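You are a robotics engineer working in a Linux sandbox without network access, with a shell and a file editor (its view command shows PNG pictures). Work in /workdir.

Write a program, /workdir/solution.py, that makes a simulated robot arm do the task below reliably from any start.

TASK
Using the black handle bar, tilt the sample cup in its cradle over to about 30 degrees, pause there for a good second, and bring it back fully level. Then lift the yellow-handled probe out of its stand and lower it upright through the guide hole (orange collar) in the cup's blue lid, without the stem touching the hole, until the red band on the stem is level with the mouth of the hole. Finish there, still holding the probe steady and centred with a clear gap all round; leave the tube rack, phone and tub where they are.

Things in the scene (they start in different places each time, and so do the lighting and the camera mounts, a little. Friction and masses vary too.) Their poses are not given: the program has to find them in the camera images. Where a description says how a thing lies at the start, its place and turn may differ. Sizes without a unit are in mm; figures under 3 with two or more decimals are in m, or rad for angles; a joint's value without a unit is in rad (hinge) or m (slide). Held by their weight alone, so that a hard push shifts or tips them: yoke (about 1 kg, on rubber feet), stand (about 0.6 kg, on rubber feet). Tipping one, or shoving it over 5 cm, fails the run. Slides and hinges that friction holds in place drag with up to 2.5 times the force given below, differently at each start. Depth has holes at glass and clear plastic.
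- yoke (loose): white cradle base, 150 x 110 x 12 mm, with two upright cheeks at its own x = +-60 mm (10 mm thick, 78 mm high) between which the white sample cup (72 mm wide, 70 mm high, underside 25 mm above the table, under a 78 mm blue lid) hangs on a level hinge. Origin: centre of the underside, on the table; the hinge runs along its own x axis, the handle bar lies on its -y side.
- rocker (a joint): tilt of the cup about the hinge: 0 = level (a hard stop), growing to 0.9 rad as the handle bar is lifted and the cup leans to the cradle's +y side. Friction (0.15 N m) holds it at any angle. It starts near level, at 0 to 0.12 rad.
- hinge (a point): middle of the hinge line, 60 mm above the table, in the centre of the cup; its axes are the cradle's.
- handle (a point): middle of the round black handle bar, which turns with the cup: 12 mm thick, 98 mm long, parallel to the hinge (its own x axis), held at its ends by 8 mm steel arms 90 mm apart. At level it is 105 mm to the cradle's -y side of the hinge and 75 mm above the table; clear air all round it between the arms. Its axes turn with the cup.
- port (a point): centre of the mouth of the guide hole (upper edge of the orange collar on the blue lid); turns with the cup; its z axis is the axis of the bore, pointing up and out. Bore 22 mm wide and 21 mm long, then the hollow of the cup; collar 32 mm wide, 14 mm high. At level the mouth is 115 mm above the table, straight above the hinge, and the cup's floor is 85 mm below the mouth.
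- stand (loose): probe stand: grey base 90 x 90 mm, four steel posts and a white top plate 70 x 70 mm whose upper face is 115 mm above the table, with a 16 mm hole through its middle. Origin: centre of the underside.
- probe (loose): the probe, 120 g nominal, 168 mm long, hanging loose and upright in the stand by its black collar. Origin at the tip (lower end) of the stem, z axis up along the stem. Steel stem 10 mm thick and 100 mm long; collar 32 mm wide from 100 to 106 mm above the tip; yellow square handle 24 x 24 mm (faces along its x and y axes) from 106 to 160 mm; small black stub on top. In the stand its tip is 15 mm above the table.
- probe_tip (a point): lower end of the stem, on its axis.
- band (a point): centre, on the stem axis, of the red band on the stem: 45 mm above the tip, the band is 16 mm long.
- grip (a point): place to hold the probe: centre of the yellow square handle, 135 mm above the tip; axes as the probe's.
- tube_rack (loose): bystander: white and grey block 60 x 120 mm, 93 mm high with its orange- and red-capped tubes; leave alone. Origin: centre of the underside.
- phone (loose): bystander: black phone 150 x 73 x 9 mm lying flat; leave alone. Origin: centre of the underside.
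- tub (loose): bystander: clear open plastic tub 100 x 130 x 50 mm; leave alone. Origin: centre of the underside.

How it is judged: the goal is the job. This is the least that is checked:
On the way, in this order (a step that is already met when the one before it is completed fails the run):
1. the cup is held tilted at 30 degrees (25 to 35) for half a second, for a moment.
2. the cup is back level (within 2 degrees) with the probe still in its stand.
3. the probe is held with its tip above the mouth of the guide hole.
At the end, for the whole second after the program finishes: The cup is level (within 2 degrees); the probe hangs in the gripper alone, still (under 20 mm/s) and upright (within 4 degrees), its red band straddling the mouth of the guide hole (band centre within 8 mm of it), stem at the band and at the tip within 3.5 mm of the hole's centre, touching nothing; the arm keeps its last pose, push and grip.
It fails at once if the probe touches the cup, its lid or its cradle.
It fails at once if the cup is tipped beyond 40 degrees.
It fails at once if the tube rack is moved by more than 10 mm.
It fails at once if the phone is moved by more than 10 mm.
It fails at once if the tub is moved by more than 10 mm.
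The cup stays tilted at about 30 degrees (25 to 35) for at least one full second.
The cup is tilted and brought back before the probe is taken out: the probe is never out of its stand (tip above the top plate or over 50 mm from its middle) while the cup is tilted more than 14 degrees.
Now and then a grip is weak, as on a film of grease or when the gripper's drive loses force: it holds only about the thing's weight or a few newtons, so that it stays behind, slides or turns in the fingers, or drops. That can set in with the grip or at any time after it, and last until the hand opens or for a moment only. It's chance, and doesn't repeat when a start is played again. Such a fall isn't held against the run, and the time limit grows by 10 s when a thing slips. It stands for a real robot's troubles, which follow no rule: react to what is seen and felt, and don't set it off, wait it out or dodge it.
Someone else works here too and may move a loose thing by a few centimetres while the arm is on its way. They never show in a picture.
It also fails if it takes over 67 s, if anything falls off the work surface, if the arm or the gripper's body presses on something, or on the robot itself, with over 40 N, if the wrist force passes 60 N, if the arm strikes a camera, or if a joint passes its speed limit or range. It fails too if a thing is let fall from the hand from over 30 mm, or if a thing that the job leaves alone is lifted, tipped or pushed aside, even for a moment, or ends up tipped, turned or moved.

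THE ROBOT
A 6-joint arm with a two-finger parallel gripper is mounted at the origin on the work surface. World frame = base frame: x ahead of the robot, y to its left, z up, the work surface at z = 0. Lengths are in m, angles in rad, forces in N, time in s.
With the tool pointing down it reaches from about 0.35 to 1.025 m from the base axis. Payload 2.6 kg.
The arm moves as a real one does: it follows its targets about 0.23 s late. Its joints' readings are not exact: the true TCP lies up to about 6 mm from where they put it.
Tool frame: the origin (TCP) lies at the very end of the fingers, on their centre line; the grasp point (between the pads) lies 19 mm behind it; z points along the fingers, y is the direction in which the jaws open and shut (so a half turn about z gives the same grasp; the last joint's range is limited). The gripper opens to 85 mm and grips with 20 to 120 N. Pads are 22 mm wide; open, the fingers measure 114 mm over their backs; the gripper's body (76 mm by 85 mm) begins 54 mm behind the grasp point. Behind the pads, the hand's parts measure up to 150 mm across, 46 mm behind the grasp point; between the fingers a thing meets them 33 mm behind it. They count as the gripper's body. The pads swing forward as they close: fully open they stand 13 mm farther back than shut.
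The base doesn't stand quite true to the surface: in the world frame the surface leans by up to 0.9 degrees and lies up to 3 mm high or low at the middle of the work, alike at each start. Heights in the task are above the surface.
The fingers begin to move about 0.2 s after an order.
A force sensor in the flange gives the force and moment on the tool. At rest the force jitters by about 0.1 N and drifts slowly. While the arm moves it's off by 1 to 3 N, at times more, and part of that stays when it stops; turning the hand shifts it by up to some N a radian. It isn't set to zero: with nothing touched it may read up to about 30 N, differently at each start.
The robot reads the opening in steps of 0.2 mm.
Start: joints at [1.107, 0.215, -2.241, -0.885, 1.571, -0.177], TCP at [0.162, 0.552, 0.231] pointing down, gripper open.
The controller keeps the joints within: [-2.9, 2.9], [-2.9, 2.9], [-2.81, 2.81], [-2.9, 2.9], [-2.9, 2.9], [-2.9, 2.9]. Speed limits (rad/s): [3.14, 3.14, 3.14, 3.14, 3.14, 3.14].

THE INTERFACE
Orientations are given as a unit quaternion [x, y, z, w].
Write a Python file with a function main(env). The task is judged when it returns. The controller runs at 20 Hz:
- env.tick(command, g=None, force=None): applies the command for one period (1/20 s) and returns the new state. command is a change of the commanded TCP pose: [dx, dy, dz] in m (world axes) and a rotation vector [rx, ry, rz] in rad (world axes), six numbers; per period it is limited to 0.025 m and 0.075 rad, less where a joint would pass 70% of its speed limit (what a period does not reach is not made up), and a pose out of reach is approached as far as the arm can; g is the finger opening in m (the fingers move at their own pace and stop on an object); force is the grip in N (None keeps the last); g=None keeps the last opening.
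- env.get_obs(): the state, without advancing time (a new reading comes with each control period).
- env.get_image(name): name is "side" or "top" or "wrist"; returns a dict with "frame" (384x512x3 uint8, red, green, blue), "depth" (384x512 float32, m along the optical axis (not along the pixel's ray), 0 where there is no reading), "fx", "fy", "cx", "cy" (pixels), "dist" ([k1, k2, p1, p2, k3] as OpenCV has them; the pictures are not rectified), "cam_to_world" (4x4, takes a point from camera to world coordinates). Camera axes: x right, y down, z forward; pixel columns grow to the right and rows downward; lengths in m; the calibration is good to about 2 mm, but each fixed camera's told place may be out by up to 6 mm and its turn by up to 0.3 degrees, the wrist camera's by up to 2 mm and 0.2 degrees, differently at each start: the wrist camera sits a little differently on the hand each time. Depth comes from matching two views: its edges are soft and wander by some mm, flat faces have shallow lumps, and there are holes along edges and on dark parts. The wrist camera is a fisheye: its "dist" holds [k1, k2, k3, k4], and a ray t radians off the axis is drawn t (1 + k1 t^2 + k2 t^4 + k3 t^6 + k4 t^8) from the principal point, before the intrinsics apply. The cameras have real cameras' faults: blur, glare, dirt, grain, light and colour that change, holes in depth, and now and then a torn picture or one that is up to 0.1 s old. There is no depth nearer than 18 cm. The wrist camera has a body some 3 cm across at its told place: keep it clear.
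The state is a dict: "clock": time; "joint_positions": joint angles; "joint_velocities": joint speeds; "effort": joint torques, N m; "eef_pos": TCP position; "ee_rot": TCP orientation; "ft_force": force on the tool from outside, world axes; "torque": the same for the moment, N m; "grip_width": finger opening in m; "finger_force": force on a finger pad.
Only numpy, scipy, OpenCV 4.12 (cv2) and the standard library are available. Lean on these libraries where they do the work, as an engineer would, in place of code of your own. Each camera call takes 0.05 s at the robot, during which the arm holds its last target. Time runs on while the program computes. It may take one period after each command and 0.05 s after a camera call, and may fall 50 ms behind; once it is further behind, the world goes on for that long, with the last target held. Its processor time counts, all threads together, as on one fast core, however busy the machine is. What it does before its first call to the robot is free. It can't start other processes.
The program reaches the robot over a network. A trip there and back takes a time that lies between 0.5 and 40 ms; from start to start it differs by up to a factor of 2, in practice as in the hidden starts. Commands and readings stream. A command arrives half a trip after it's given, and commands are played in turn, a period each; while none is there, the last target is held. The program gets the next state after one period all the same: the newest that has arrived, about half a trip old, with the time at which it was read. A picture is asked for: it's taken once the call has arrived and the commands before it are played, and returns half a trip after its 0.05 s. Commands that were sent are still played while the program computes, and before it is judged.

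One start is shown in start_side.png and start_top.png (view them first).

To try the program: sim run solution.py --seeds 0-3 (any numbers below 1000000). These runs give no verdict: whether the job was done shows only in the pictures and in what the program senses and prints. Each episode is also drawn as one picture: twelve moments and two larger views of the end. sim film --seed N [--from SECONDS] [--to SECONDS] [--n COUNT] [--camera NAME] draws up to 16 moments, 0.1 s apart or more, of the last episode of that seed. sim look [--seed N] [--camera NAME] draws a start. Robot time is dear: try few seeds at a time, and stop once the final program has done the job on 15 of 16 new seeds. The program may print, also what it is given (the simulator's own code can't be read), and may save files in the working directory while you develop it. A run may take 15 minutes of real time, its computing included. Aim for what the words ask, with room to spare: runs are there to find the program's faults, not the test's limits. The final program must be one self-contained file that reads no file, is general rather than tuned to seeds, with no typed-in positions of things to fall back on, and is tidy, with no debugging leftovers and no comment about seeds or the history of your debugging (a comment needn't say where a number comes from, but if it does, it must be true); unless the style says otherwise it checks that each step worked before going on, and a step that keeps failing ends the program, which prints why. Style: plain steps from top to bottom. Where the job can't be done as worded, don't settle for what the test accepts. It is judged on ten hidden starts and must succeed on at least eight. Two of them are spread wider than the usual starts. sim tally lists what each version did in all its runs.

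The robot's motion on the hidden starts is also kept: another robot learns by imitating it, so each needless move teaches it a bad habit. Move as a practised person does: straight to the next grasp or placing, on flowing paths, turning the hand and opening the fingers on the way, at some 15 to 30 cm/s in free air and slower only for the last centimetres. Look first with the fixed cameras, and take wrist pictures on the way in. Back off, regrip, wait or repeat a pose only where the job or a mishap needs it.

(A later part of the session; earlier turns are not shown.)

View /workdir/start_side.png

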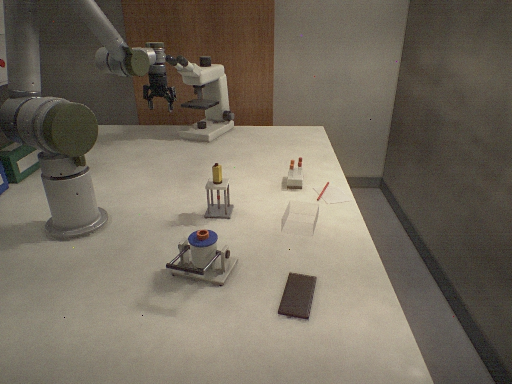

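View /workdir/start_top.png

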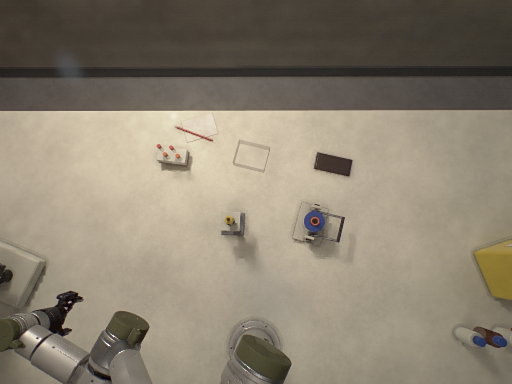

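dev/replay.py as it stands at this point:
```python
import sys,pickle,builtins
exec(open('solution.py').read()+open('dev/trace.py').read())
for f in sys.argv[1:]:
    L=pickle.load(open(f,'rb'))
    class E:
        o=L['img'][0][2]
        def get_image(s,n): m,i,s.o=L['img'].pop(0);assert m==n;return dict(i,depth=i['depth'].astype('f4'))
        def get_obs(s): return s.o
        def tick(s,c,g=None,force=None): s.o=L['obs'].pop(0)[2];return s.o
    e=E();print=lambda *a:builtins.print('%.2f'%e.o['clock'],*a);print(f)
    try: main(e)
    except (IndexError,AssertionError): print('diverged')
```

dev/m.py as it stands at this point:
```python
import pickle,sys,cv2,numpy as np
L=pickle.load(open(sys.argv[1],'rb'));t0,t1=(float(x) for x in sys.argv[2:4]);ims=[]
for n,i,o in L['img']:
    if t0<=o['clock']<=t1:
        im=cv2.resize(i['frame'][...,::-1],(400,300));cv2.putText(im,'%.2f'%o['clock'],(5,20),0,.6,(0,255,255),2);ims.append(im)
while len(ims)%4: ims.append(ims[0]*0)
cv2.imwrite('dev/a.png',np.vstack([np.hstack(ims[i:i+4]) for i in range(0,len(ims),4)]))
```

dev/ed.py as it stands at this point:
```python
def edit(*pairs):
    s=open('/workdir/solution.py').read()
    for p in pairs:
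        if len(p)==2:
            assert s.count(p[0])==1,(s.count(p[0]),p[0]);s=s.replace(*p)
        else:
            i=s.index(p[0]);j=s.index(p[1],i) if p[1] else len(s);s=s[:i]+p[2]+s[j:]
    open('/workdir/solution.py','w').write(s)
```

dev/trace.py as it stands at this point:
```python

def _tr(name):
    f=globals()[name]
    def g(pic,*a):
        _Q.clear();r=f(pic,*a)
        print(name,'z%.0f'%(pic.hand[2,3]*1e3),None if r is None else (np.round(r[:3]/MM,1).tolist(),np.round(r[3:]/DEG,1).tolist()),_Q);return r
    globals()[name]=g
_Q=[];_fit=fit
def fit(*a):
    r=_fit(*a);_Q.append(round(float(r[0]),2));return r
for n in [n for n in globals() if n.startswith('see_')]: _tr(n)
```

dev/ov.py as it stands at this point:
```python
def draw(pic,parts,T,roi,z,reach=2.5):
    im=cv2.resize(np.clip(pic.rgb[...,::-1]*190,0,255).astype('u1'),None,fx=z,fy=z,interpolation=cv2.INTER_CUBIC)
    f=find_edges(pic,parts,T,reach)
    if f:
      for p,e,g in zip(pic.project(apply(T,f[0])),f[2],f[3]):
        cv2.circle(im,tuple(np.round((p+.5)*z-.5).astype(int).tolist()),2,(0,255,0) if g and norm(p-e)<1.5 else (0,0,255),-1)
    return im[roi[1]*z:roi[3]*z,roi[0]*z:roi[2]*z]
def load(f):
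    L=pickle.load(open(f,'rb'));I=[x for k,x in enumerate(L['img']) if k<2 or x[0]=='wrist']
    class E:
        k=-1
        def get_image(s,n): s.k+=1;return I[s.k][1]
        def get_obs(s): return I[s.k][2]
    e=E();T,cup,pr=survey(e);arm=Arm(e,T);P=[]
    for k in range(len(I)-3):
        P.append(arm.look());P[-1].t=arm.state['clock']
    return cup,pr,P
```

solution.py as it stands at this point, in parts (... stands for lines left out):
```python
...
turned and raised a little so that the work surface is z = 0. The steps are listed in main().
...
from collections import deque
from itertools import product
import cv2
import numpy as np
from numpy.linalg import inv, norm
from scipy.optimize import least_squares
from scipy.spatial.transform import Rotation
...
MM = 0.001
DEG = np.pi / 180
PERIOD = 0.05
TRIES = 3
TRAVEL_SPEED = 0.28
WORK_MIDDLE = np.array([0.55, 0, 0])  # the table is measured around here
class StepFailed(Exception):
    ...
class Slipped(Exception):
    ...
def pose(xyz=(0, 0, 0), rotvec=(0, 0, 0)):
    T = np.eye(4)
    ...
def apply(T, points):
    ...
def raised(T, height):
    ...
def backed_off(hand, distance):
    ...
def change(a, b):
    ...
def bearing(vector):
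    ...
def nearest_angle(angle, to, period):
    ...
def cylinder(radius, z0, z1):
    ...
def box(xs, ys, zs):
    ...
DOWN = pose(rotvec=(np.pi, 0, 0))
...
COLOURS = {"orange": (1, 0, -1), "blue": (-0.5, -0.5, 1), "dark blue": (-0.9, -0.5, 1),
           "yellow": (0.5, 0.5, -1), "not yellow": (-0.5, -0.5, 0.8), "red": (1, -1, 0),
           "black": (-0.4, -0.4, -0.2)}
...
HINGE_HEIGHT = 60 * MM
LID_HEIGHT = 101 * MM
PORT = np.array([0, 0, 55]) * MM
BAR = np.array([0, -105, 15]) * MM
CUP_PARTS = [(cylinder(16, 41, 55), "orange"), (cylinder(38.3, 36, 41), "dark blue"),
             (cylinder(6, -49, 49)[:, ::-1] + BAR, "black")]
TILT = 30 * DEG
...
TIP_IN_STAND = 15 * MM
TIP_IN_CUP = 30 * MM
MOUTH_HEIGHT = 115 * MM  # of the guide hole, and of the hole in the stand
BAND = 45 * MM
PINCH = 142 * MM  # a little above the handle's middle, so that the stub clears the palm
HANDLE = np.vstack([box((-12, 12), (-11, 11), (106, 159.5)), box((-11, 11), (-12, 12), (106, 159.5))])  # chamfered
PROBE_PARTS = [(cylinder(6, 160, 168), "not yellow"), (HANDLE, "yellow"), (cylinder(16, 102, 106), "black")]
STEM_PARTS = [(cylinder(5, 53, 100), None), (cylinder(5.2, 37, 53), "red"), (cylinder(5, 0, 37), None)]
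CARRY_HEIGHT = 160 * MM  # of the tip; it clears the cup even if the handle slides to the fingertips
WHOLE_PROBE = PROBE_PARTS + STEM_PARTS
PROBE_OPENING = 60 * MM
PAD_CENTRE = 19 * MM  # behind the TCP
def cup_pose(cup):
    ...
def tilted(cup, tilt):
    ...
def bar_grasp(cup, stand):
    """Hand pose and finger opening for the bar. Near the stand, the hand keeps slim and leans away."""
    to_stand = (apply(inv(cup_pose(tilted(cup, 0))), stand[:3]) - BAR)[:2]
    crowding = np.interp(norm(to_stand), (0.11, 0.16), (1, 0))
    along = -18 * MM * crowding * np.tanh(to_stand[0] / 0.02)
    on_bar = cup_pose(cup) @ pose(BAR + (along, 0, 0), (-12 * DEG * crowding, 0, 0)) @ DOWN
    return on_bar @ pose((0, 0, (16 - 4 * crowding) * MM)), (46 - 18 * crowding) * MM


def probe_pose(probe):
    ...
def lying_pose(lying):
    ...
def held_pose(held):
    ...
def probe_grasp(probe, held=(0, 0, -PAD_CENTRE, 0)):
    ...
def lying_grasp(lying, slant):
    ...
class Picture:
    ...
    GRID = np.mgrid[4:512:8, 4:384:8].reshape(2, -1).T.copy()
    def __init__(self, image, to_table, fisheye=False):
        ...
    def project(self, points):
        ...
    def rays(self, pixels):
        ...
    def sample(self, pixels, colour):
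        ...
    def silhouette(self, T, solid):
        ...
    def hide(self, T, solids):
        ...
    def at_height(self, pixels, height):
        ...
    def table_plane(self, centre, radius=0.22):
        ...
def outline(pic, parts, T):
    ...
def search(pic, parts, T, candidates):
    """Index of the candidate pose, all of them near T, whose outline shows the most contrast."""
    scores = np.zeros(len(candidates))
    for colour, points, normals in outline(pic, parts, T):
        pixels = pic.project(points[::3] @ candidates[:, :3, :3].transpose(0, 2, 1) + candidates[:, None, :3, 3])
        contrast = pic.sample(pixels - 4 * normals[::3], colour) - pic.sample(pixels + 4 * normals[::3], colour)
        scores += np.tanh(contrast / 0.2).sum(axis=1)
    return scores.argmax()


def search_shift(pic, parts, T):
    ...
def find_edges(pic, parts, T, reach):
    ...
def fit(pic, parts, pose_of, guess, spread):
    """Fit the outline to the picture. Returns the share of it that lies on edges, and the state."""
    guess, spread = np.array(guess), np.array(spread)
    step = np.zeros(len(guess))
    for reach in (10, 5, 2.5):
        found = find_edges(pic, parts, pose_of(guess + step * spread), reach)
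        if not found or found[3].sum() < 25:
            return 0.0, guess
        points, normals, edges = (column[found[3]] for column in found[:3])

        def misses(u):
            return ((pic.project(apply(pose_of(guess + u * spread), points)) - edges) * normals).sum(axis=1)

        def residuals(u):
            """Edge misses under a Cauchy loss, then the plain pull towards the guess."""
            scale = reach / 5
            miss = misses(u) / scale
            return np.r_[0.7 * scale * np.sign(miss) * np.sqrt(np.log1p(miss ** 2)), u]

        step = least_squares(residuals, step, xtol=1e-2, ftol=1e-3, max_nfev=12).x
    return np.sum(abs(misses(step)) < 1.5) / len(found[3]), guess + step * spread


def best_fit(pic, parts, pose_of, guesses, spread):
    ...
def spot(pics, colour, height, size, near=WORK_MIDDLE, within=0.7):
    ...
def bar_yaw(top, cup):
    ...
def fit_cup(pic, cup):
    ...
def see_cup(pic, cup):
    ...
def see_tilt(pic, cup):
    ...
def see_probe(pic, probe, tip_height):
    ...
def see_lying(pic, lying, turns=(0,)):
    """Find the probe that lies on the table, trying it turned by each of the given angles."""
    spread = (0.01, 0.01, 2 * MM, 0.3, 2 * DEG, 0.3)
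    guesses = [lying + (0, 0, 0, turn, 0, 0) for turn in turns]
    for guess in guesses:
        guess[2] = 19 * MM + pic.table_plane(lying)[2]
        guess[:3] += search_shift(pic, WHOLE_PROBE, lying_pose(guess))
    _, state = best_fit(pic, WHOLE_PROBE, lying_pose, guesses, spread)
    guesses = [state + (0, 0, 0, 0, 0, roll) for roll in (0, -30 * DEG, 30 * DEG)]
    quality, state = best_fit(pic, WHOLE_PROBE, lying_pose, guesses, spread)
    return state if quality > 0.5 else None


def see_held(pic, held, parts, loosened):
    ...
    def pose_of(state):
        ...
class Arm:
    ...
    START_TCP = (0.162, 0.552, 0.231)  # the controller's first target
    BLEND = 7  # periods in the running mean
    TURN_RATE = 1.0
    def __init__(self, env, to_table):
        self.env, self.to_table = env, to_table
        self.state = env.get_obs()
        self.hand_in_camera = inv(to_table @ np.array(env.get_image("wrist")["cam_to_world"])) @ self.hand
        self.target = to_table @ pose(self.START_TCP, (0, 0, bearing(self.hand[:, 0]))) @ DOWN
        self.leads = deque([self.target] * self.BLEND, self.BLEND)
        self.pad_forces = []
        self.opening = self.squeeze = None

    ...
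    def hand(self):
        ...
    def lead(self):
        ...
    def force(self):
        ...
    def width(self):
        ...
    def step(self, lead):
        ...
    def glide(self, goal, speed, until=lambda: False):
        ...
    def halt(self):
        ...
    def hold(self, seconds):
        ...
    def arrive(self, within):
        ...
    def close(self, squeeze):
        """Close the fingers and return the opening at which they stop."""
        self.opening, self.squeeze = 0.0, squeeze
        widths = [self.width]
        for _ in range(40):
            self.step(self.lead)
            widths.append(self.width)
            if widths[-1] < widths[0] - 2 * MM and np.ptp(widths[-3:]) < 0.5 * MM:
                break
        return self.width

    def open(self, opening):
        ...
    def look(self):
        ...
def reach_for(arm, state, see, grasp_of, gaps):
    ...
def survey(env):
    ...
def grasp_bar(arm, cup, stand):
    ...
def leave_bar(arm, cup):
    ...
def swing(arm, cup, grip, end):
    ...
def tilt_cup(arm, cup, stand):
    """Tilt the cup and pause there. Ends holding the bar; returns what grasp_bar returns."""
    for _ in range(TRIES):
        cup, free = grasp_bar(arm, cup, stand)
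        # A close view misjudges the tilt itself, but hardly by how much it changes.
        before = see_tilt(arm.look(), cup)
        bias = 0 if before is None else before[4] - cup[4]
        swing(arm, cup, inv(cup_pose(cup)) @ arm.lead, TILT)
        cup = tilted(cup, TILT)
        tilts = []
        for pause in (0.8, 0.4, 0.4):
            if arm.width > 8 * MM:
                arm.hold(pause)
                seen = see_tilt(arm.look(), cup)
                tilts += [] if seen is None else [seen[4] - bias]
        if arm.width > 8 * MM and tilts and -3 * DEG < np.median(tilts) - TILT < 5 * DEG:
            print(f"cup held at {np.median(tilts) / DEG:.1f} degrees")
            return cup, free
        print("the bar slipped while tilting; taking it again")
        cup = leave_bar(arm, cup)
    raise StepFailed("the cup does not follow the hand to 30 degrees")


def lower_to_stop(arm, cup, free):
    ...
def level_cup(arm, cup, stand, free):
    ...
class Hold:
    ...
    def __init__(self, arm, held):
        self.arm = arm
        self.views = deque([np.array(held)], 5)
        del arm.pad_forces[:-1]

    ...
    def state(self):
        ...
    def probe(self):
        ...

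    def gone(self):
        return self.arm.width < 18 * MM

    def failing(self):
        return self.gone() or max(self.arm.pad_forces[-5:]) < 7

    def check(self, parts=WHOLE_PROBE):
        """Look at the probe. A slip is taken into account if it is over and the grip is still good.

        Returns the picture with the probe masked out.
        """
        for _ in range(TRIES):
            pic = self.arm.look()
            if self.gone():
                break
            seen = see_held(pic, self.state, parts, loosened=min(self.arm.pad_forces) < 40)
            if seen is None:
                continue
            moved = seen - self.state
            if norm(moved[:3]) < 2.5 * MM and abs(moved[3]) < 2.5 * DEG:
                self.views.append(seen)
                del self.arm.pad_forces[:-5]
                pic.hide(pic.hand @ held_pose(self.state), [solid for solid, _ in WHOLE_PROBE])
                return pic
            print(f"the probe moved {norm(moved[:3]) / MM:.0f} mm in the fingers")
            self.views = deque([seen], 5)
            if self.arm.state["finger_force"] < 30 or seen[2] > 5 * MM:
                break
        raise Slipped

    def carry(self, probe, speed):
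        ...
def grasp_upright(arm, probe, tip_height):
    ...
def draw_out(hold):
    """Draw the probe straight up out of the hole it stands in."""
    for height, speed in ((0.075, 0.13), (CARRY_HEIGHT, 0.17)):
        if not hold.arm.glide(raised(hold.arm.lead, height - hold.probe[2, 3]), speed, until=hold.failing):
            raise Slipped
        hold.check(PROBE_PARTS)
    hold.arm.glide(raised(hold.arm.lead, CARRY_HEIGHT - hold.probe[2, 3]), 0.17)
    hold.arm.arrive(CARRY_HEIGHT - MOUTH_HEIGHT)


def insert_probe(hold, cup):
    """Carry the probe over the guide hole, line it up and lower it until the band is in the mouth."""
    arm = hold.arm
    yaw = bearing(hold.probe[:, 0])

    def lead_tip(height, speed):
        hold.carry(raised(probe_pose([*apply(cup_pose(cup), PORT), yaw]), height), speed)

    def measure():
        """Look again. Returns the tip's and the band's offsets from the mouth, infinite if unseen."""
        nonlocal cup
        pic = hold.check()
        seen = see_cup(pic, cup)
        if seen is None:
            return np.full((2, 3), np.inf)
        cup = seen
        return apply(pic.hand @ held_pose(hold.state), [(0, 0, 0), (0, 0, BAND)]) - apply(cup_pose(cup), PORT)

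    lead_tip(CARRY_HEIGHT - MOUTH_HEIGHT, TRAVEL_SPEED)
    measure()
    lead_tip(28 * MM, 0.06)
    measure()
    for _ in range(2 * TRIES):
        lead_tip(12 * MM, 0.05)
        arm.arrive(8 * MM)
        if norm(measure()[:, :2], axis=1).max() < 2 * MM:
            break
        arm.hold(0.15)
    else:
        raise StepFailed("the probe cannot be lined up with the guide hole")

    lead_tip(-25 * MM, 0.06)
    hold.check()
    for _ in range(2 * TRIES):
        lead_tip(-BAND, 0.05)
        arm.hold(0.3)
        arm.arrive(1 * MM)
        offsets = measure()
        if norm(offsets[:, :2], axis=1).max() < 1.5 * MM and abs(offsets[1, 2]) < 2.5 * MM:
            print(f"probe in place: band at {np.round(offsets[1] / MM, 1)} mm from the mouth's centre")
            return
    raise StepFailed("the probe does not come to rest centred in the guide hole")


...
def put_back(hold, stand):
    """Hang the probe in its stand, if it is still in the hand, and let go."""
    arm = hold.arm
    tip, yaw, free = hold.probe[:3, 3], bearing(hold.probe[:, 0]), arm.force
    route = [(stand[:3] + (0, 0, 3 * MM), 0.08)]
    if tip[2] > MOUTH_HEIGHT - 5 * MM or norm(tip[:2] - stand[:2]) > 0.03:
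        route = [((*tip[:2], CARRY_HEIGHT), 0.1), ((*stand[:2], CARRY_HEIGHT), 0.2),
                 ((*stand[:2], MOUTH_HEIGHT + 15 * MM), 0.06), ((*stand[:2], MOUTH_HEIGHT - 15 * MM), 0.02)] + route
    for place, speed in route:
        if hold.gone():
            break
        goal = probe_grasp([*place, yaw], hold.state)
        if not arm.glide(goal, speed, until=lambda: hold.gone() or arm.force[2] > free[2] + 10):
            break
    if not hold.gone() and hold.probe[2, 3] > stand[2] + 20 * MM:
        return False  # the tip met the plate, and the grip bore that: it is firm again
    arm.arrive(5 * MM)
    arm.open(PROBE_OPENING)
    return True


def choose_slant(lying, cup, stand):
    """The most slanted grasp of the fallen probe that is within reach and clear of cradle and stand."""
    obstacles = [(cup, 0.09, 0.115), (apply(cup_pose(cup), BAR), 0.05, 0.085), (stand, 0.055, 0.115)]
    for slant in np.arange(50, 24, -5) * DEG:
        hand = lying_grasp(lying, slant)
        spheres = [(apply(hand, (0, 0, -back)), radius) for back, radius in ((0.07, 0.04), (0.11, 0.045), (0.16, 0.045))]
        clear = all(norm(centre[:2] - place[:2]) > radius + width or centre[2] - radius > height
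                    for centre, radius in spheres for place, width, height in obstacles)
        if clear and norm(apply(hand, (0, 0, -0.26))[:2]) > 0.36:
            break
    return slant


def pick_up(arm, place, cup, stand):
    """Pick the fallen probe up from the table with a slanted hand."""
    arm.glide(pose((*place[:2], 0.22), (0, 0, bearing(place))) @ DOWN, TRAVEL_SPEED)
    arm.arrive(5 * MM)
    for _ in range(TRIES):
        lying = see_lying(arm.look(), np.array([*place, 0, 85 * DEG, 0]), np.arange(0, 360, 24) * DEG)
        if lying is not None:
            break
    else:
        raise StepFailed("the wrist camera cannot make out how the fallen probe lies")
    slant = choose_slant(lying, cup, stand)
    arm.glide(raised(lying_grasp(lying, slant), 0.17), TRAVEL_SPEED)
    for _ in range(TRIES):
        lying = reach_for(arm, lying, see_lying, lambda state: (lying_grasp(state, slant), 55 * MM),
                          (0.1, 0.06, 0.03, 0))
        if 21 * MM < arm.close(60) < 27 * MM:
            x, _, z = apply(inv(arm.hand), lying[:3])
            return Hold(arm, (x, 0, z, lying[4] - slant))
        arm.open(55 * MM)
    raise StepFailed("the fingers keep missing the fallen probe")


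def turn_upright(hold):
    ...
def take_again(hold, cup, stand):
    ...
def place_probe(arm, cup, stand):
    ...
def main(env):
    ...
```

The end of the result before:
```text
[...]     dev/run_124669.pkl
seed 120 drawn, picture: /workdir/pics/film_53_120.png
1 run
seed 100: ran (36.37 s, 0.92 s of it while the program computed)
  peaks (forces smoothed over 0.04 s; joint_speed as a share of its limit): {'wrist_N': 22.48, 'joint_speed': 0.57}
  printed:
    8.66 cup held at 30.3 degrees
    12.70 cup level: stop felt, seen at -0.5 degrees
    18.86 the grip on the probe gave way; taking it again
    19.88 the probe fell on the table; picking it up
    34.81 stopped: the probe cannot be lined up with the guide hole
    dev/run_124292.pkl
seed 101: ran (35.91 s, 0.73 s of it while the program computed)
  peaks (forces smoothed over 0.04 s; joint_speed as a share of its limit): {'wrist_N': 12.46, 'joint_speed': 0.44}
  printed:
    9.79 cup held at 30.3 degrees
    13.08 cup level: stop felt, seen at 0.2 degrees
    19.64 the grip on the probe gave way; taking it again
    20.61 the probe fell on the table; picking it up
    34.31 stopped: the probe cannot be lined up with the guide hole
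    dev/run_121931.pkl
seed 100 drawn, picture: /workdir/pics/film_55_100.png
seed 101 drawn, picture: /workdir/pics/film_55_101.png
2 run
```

```bash
cd /workdir; mkdir -p dev/r5; cp dev/run_* dev/r5; sed -i 's/def g(pic,\*a):/def g(pic,*a,**k):/; s/r=f(pic,\*a)/r=f(pic,*a,**k)/' dev/trace.py; python3 dev/replay.py dev/run_124669.pkl | awk '$1<16'; python3 dev/replay.py dev/run_124292.pkl dev/run_121931.pkl| awk '$1>18'; python3 dev/m.py dev/run_124669.pkl 3 9.5; cp dev/a.png dev/b.png; python3 dev/m.py dev/run_124292.pkl 19 33.5
```

View /workdir/dev/b.png

View /workdir/dev/a.png

```text
0.07 dev/run_124669.pkl
2.71 see_cup z238 ([508.8, 93.4, 67.9], [6.0, 0.7]) [0.78]
3.09 see_cup z232 ([509.9, 93.4, 67.3], [5.8, 1.5]) [0.87]
3.52 see_cup z188 ([509.7, 93.5, 66.8], [5.7, 1.9]) [0.98]
3.90 see_cup z144 ([509.4, 93.8, 66.5], [5.5, 1.4]) [0.94]
4.73 see_cup z77 ([507.6, 93.2, 66.1], [5.5, 1.4]) [0.96]
5.42 see_tilt z72 None [0.0]
7.44 see_tilt z121 None [0.0]
7.92 see_tilt z122 None [0.0]
8.41 see_tilt z122 None [0.0]
8.41 the bar slipped while tilting; taking it again
9.44 see_tilt z179 ([506.8, 95.2, 66.1], [5.4, 29.4]) [0.97]
9.57 see_cup z206 ([507.2, 95.1, 66.3], [5.6, 30.1]) [0.98]
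9.96 see_cup z241 ([507.8, 95.1, 66.6], [5.6, 30.4]) [0.95]
10.39 see_cup z215 ([507.4, 95.4, 66.3], [5.7, 29.7]) [0.98]
10.78 see_cup z180 ([506.9, 95.5, 66.2], [5.1, 29.4]) [0.9]
11.66 see_cup z127 ([506.7, 92.6, 65.8], [5.1, 29.4]) [0.95]
12.34 see_tilt z120 None [0.0]
13.28 see_tilt z121 None [0.0]
13.76 see_tilt z121 None [0.0]
14.24 see_tilt z121 None [0.0]
14.24 the bar slipped while tilting; taking it again
15.28 see_tilt z177 ([506.6, 94.2, 65.8], [5.2, 29.6]) [0.95]
15.41 see_cup z204 ([507.2, 94.1, 66.3], [5.4, 30.2]) [0.98]
15.78 see_cup z239 ([507.8, 94.1, 66.5], [5.5, 30.4]) [0.95]
18.86 the grip on the probe gave way; taking it again
19.83 see_probe z287 None [0.3, 0.27, 0.36]
19.83 the probe fell on the table; picking it up
20.93 see_lying z223 ([514.7, -74.2, 26.3], [296.7, 85.9, 8.1]) [0.0, 0.2, 0.2, 0.0, 0.45, 0.43, 0.27, 0.15, 0.21, 0.16, 0.15, 0.24, 0.66, 0.67, 0.17, 0.63, 0.65, 0.66]
22.81 see_lying z177 ([514.4, -73.2, 25.4], [298.6, 87.6, 5.5]) [0.84, 0.83]
23.21 see_lying z122 ([512.6, -72.1, 26.6], [298.6, 88.6, 4.8]) [0.72, 0.83]
24.01 see_lying z65 ([515.4, -70.6, 23.5], [296.6, 90.5, -14.7]) [0.59, 0.59, 0.79, 0.57]
24.92 see_lying z75 ([512.3, -71.6, 25.9], [298.2, 89.9, -1.3]) [0.68, 0.66, 0.61, 0.61]
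25.94 see_lying z37 ([514.4, -71.7, 22.3], [297.4, 90.8, -6.1]) [0.74, 0.54, 0.72, 0.6]
26.55 see_lying z67 ([513.9, -70.8, 25.4], [297.4, 90.0, -4.4]) [0.78, 0.58, 0.71, 0.59]
27.48 see_lying z22 ([512.4, -72.8, 22.5], [298.2, 90.6, -0.5]) [0.73, 0.61, 0.58, 0.59]
31.16 see_held z261 ([-2.1, -1.0, -13.2], [65.7]) [0.53, 0.67]
31.80 see_held z294 ([-2.0, -0.8, -13.1], [65.7]) [0.49, 0.57]
31.80 see_cup z294 ([581.6, 89.0, 65.4], [-13.0, 1.7]) [0.89]
32.49 see_held z295 ([-2.9, -1.3, -7.1], [67.8]) [0.48, 0.67]
32.49 the probe moved 6 mm in the fingers
33.18 see_held z274 ([-2.9, -1.3, -7.0], [67.8]) [0.73, 0.69]
33.18 see_cup z274 None [0.0]
33.48 see_held z268 ([-2.9, -1.3, -7.0], [67.8]) [0.76, 0.64]
33.48 see_cup z268 None [0.0]
33.78 see_held z268 ([-2.9, -1.3, -6.9], [67.9]) [0.74, 0.65]
33.78 see_cup z268 None [0.0]
34.08 see_held z268 ([-2.9, -1.3, -6.9], [67.9]) [0.72, 0.65]
34.08 see_cup z268 None [0.0]
34.37 see_held z268 ([-2.9, -1.3, -6.9], [67.9]) [0.76, 0.62]
34.37 see_cup z268 None [0.0]
34.66 see_held z268 ([-2.9, -1.3, -6.9], [67.9]) [0.75, 0.63]
34.66 see_cup z268 None [0.0]
34.91 diverged
18.64 see_held z224 ([-0.5, -0.2, -20.2], [3.5]) [0.77, 1.0]
18.64 the probe moved 2 mm in the fingers
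20.43 see_held z285 None [0.0, 0.0]
20.52 diverged
```

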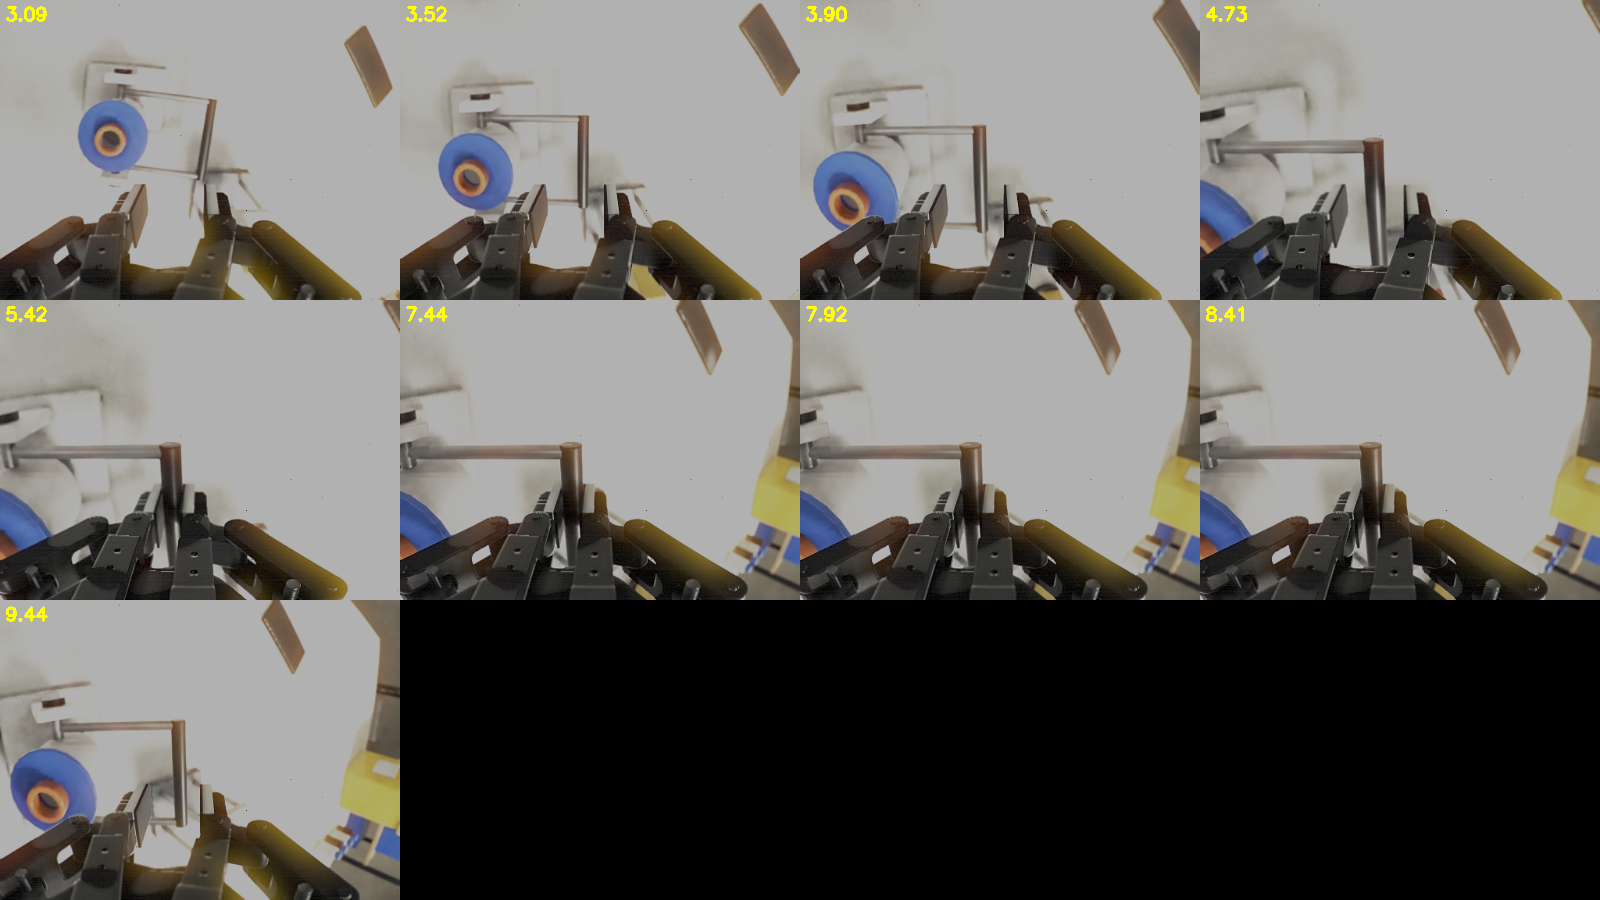

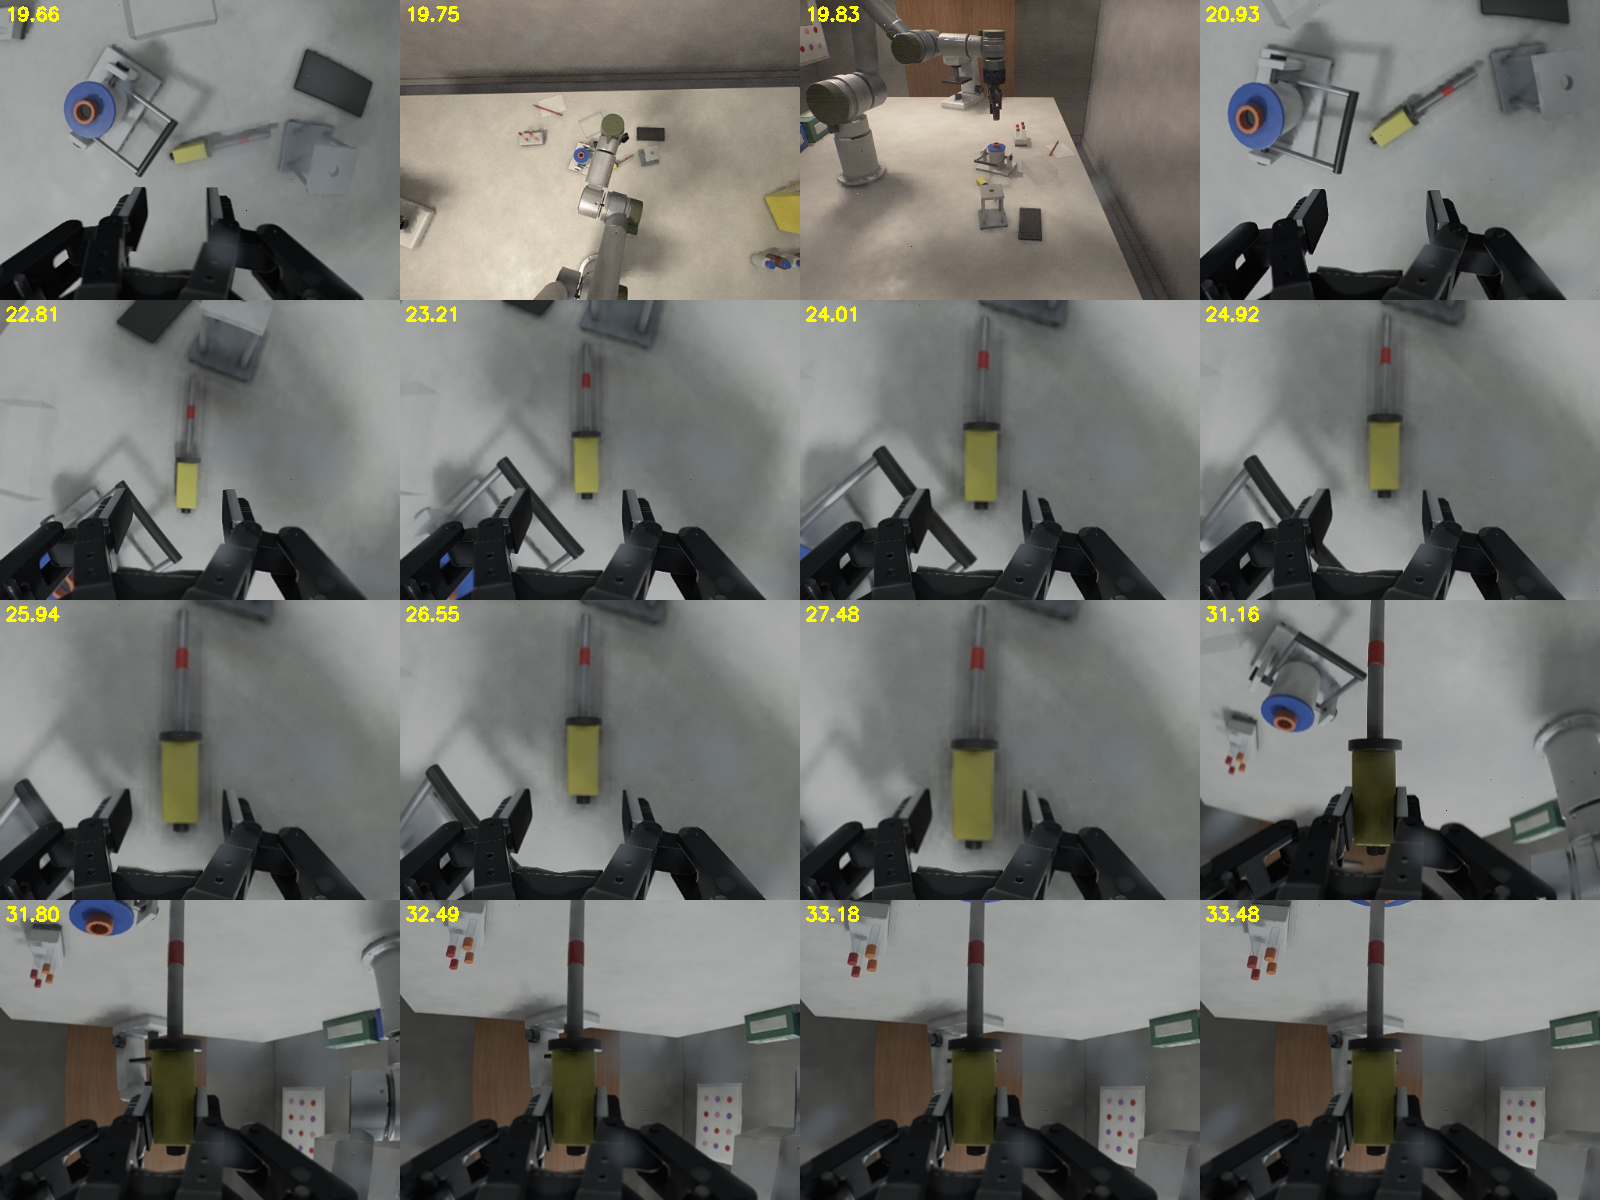

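```bash
cd /workdir/dev; python3 - <<'E'
from ed import edit
edit(('36, 110)','36, 220)'),('found[3].sum() < 25','found[3].sum() < 20'),
('along = -18 * MM','along = -12 * MM'),
('points[::3] @','points[::4] @'),('pixels - 4 * normals[::3]','pixels - 4 * normals[::4]'),('pixels + 4 * normals[::3]','pixels + 4 * normals[::4]'),
('        if arm.width > 8 * MM and tilts and','        print("the bar slipped','''        if arm.width > 8 * MM and tilts and -3 * DEG < np.median(tilts) - TILT < 5 * DEG:
            print(f"cup held at {np.median(tilts) / DEG:.1f} degrees")
            return cup, free
        if arm.width > 8 * MM and not tilts and min(arm.pad_forces) > 20:
            print("cup held tilted: hidden from the camera, but the grip stayed firm")
            return cup, free
'''),
('''                break
        return self.width''','''                break
        del self.pad_forces[:-1]
        return self.width'''),('        del arm.pad_forces[:-1]\n',''),('        self.pad_forces = []\n','        self.pad_forces = []  # readings since the grip was last known to be good\n'),
('def check(self, parts=WHOLE_PROBE)','def check(self)'),('self.state, parts, loosened=min','self.state, WHOLE_PROBE, loosened=min'),
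('    for height, speed in ((0.075','\n\ndef insert','''    arm = hold.arm
    if not arm.glide(raised(arm.lead, CARRY_HEIGHT - hold.probe[2, 3]), 0.15, until=hold.failing):
        raise Slipped
    hold.check()
    arm.glide(raised(arm.lead, CARRY_HEIGHT - hold.probe[2, 3]), 0.15)  # makes up for any slide
    arm.arrive(CARRY_HEIGHT - MOUTH_HEIGHT)
'''),
('''    yaw = bearing(hold.probe[:, 0])

    def lead''','''    yaw = bearing(hold.probe[:, 0])
    # With the probe held across the fingers, the hole only comes into view once the stem is in it.
    crosswise = hold.state[3] > 48 * DEG

    def lead'''),
('    def measure():','    lead_tip(-25','''    def measure(hole_in_view=True):
        """Look again. Returns the tip's and the band's offsets from the mouth, infinite if unseen."""
        nonlocal cup
        pic = hold.check()
        if hole_in_view:
            seen = see_cup(pic, cup)
            if seen is None:
                return np.full((2, 3), np.inf)
            cup = seen
        return apply(pic.hand @ held_pose(hold.state), [(0, 0, 0), (0, 0, BAND)]) - apply(cup_pose(cup), PORT)

    lead_tip(CARRY_HEIGHT - MOUTH_HEIGHT, TRAVEL_SPEED)
    measure(not crosswise)
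    lead_tip(28 * MM, 0.06)
    measure(not crosswise)
    for _ in range(2 * TRIES):
        lead_tip(12 * MM, 0.05)
        arm.arrive(8 * MM)
        if norm(measure(not crosswise)[:, :2], axis=1).max() < 2 * MM:
            break
        arm.hold(0.15)
    else:
        raise StepFailed("the probe cannot be lined up with the guide hole")

'''),
('    obstacles = [(cup','\n\ndef pick_up','''    posts = [(cup, 0.04, 0.115), (stand, 0.05, 0.115)]  # place, radius, height
    posts += [(place, 0.02, 0.09) for place in apply(cup_pose(cup), box((-48, -16, 16, 48), (0, -45, -92), [0]))]
    balls = [((0, 0, -back), 0.045) for back in (0.1, 0.15, 0.2)]  # the hand: centre, radius
    balls += [(centre, 0.025) for centre in box([0], (-48, 48), (-55, -95))]
    for slant in np.arange(50, 0, -5) * DEG:
        hand = lying_grasp(lying, slant)
        clear = all(norm(apply(hand, centre)[:2] - place[:2]) > radius + width or apply(hand, centre)[2] > radius + height
                    for centre, radius in balls for place, width, height in posts)
        if clear and norm(apply(hand, (0, 0, -0.26))[:2]) > 0.36:
            return slant
    return 0.0
'''),
('85 * DEG, 0]','89 * DEG, 0]'),('guess[2] = 19 * MM','guess[2] = 17 * MM'),
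('''            return Hold(arm, (x, 0, z, lying[4] - slant))''','''            pic = arm.look()
            _, held = fit(pic, WHOLE_PROBE, lambda state: pic.hand @ held_pose(state),
                          (x, 0, z, lying[4] - slant), (2 * MM, 2 * MM, 2 * MM, 3 * DEG))
            return Hold(arm, held)'''))
E
cd ..; sed -i "s/def get_image(s,n): s.k+=1;return I\[s.k\]\[1\]/def get_image(s,n): s.k+=1;return dict(I[s.k][1],depth=I[s.k][1]['depth'].astype('f4'))/" dev/ov.py
cat > dev/t6.py <<'E'
import pickle
exec(open('solution.py').read()+open('dev/ov.py').read())
rows=[]
for f,ts in ('dev/r5/run_124292.pkl',(27.48,31.16,33.18)),('dev/r5/run_121931.pkl',(0,31,33.5)):
    cup,pr,P=load(f);print([round(p.t,1) for p in P])
    for k in range(3): cup=see_cup(P[k],cup)
    print(cup);row=[]
    for t in ts[1:]:
        p=min(P,key=lambda p:abs(p.t-t))
        for parts in WHOLE_PROBE,[(cylinder(16,100,106),'black'),(HANDLE,'yellow')]+STEM_PARTS:
            r=sorted([fit(p,parts,lambda s:p.hand@held_pose(s),(-.002,0,z,a*DEG),(.003,.003,.003,.05)) for a in range(40,70,2) for z in(-.013,-.009)],key=lambda x:-x[0])
            print(p.t,[(round(float(q),2),np.round(s/[MM,MM,MM,DEG],1).tolist()) for q,s in r[:3]]);row.append(draw(p,parts,p.hand@held_pose(r[0][1]),(160,0,290,330),3))
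    rows.append(np.hstack(row))
cv2.imwrite('dev/a.png',np.vstack(rows))
E
python3 dev/t6.py
```

View /workdir/dev/a.png

```text
[2.8, 3.2, 3.6, 4.0, 4.9, 5.7, 7.7, 8.2, 8.7, 12.7, 13.7, 14.6, 15.1, 15.9, 16.7, 17.2, 17.9, 19.7, 20.9, 22.8, 23.2, 24.0, 24.9, 25.9, 26.6, 27.5, 31.2, 31.8, 32.5, 33.2, 33.5, 33.8, 34.1, 34.4, 34.7, 35.0]
[ 0.5703146   0.06615856  0.06751505 -0.38795601  0.06643208]
31.1583 [(0.67, [-2.9, -1.0, -8.1, 67.5]), (0.67, [-2.8, -1.0, -8.6, 67.3]), (0.67, [-3.1, -1.0, -7.1, 68.0])]
31.1583 [(0.7, [-4.8, -0.9, -6.9, 70.0]), (0.7, [-4.9, -1.0, -6.6, 70.2]), (0.67, [-4.7, -0.9, -7.6, 69.6])]
33.1833 [(0.62, [-4.7, -0.8, -9.1, 69.6]), (0.62, [-4.4, -0.8, -10.7, 68.7]), (0.61, [-4.6, -0.8, -9.6, 69.3])]
33.1833 [(0.82, [-4.5, -1.0, -7.0, 69.8]), (0.8, [-4.4, -1.0, -7.3, 69.5]), (0.79, [-4.5, -1.0, -7.2, 69.7])]
[3.7, 4.1, 4.6, 5.0, 5.9, 6.7, 8.8, 9.3, 9.8, 13.1, 14.9, 15.3, 15.8, 16.7, 17.5, 18.0, 18.6, 20.4, 21.6, 24.4, 24.8, 25.3, 26.2, 30.0, 30.6, 30.9, 31.7, 32.0, 32.3, 32.7, 33.4, 34.2, 34.5]
[ 0.55650097 -0.19076865  0.06502955  0.0528694   0.01334568]
30.95 [(0.73, [-1.9, -0.1, -7.5, 67.9]), (0.72, [-1.8, -0.1, -8.4, 67.6]), (0.72, [-2.0, -0.1, -7.3, 68.0])]
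30.95 [(0.8, [-2.3, -0.2, -5.7, 68.9]), (0.79, [-2.3, -0.2, -5.9, 68.7]), (0.78, [-2.2, -0.2, -6.6, 68.4])]
33.3667 [(0.7, [-1.9, -0.1, -7.8, 67.8]), (0.7, [-2.0, -0.1, -7.4, 68.1]), (0.7, [-1.7, 0.0, -8.5, 67.7])]
33.3667 [(0.81, [-2.5, -0.3, -5.2, 69.2]), (0.8, [-2.4, -0.2, -5.5, 69.1]), (0.76, [-2.4, -0.2, -6.0, 68.8])]
```

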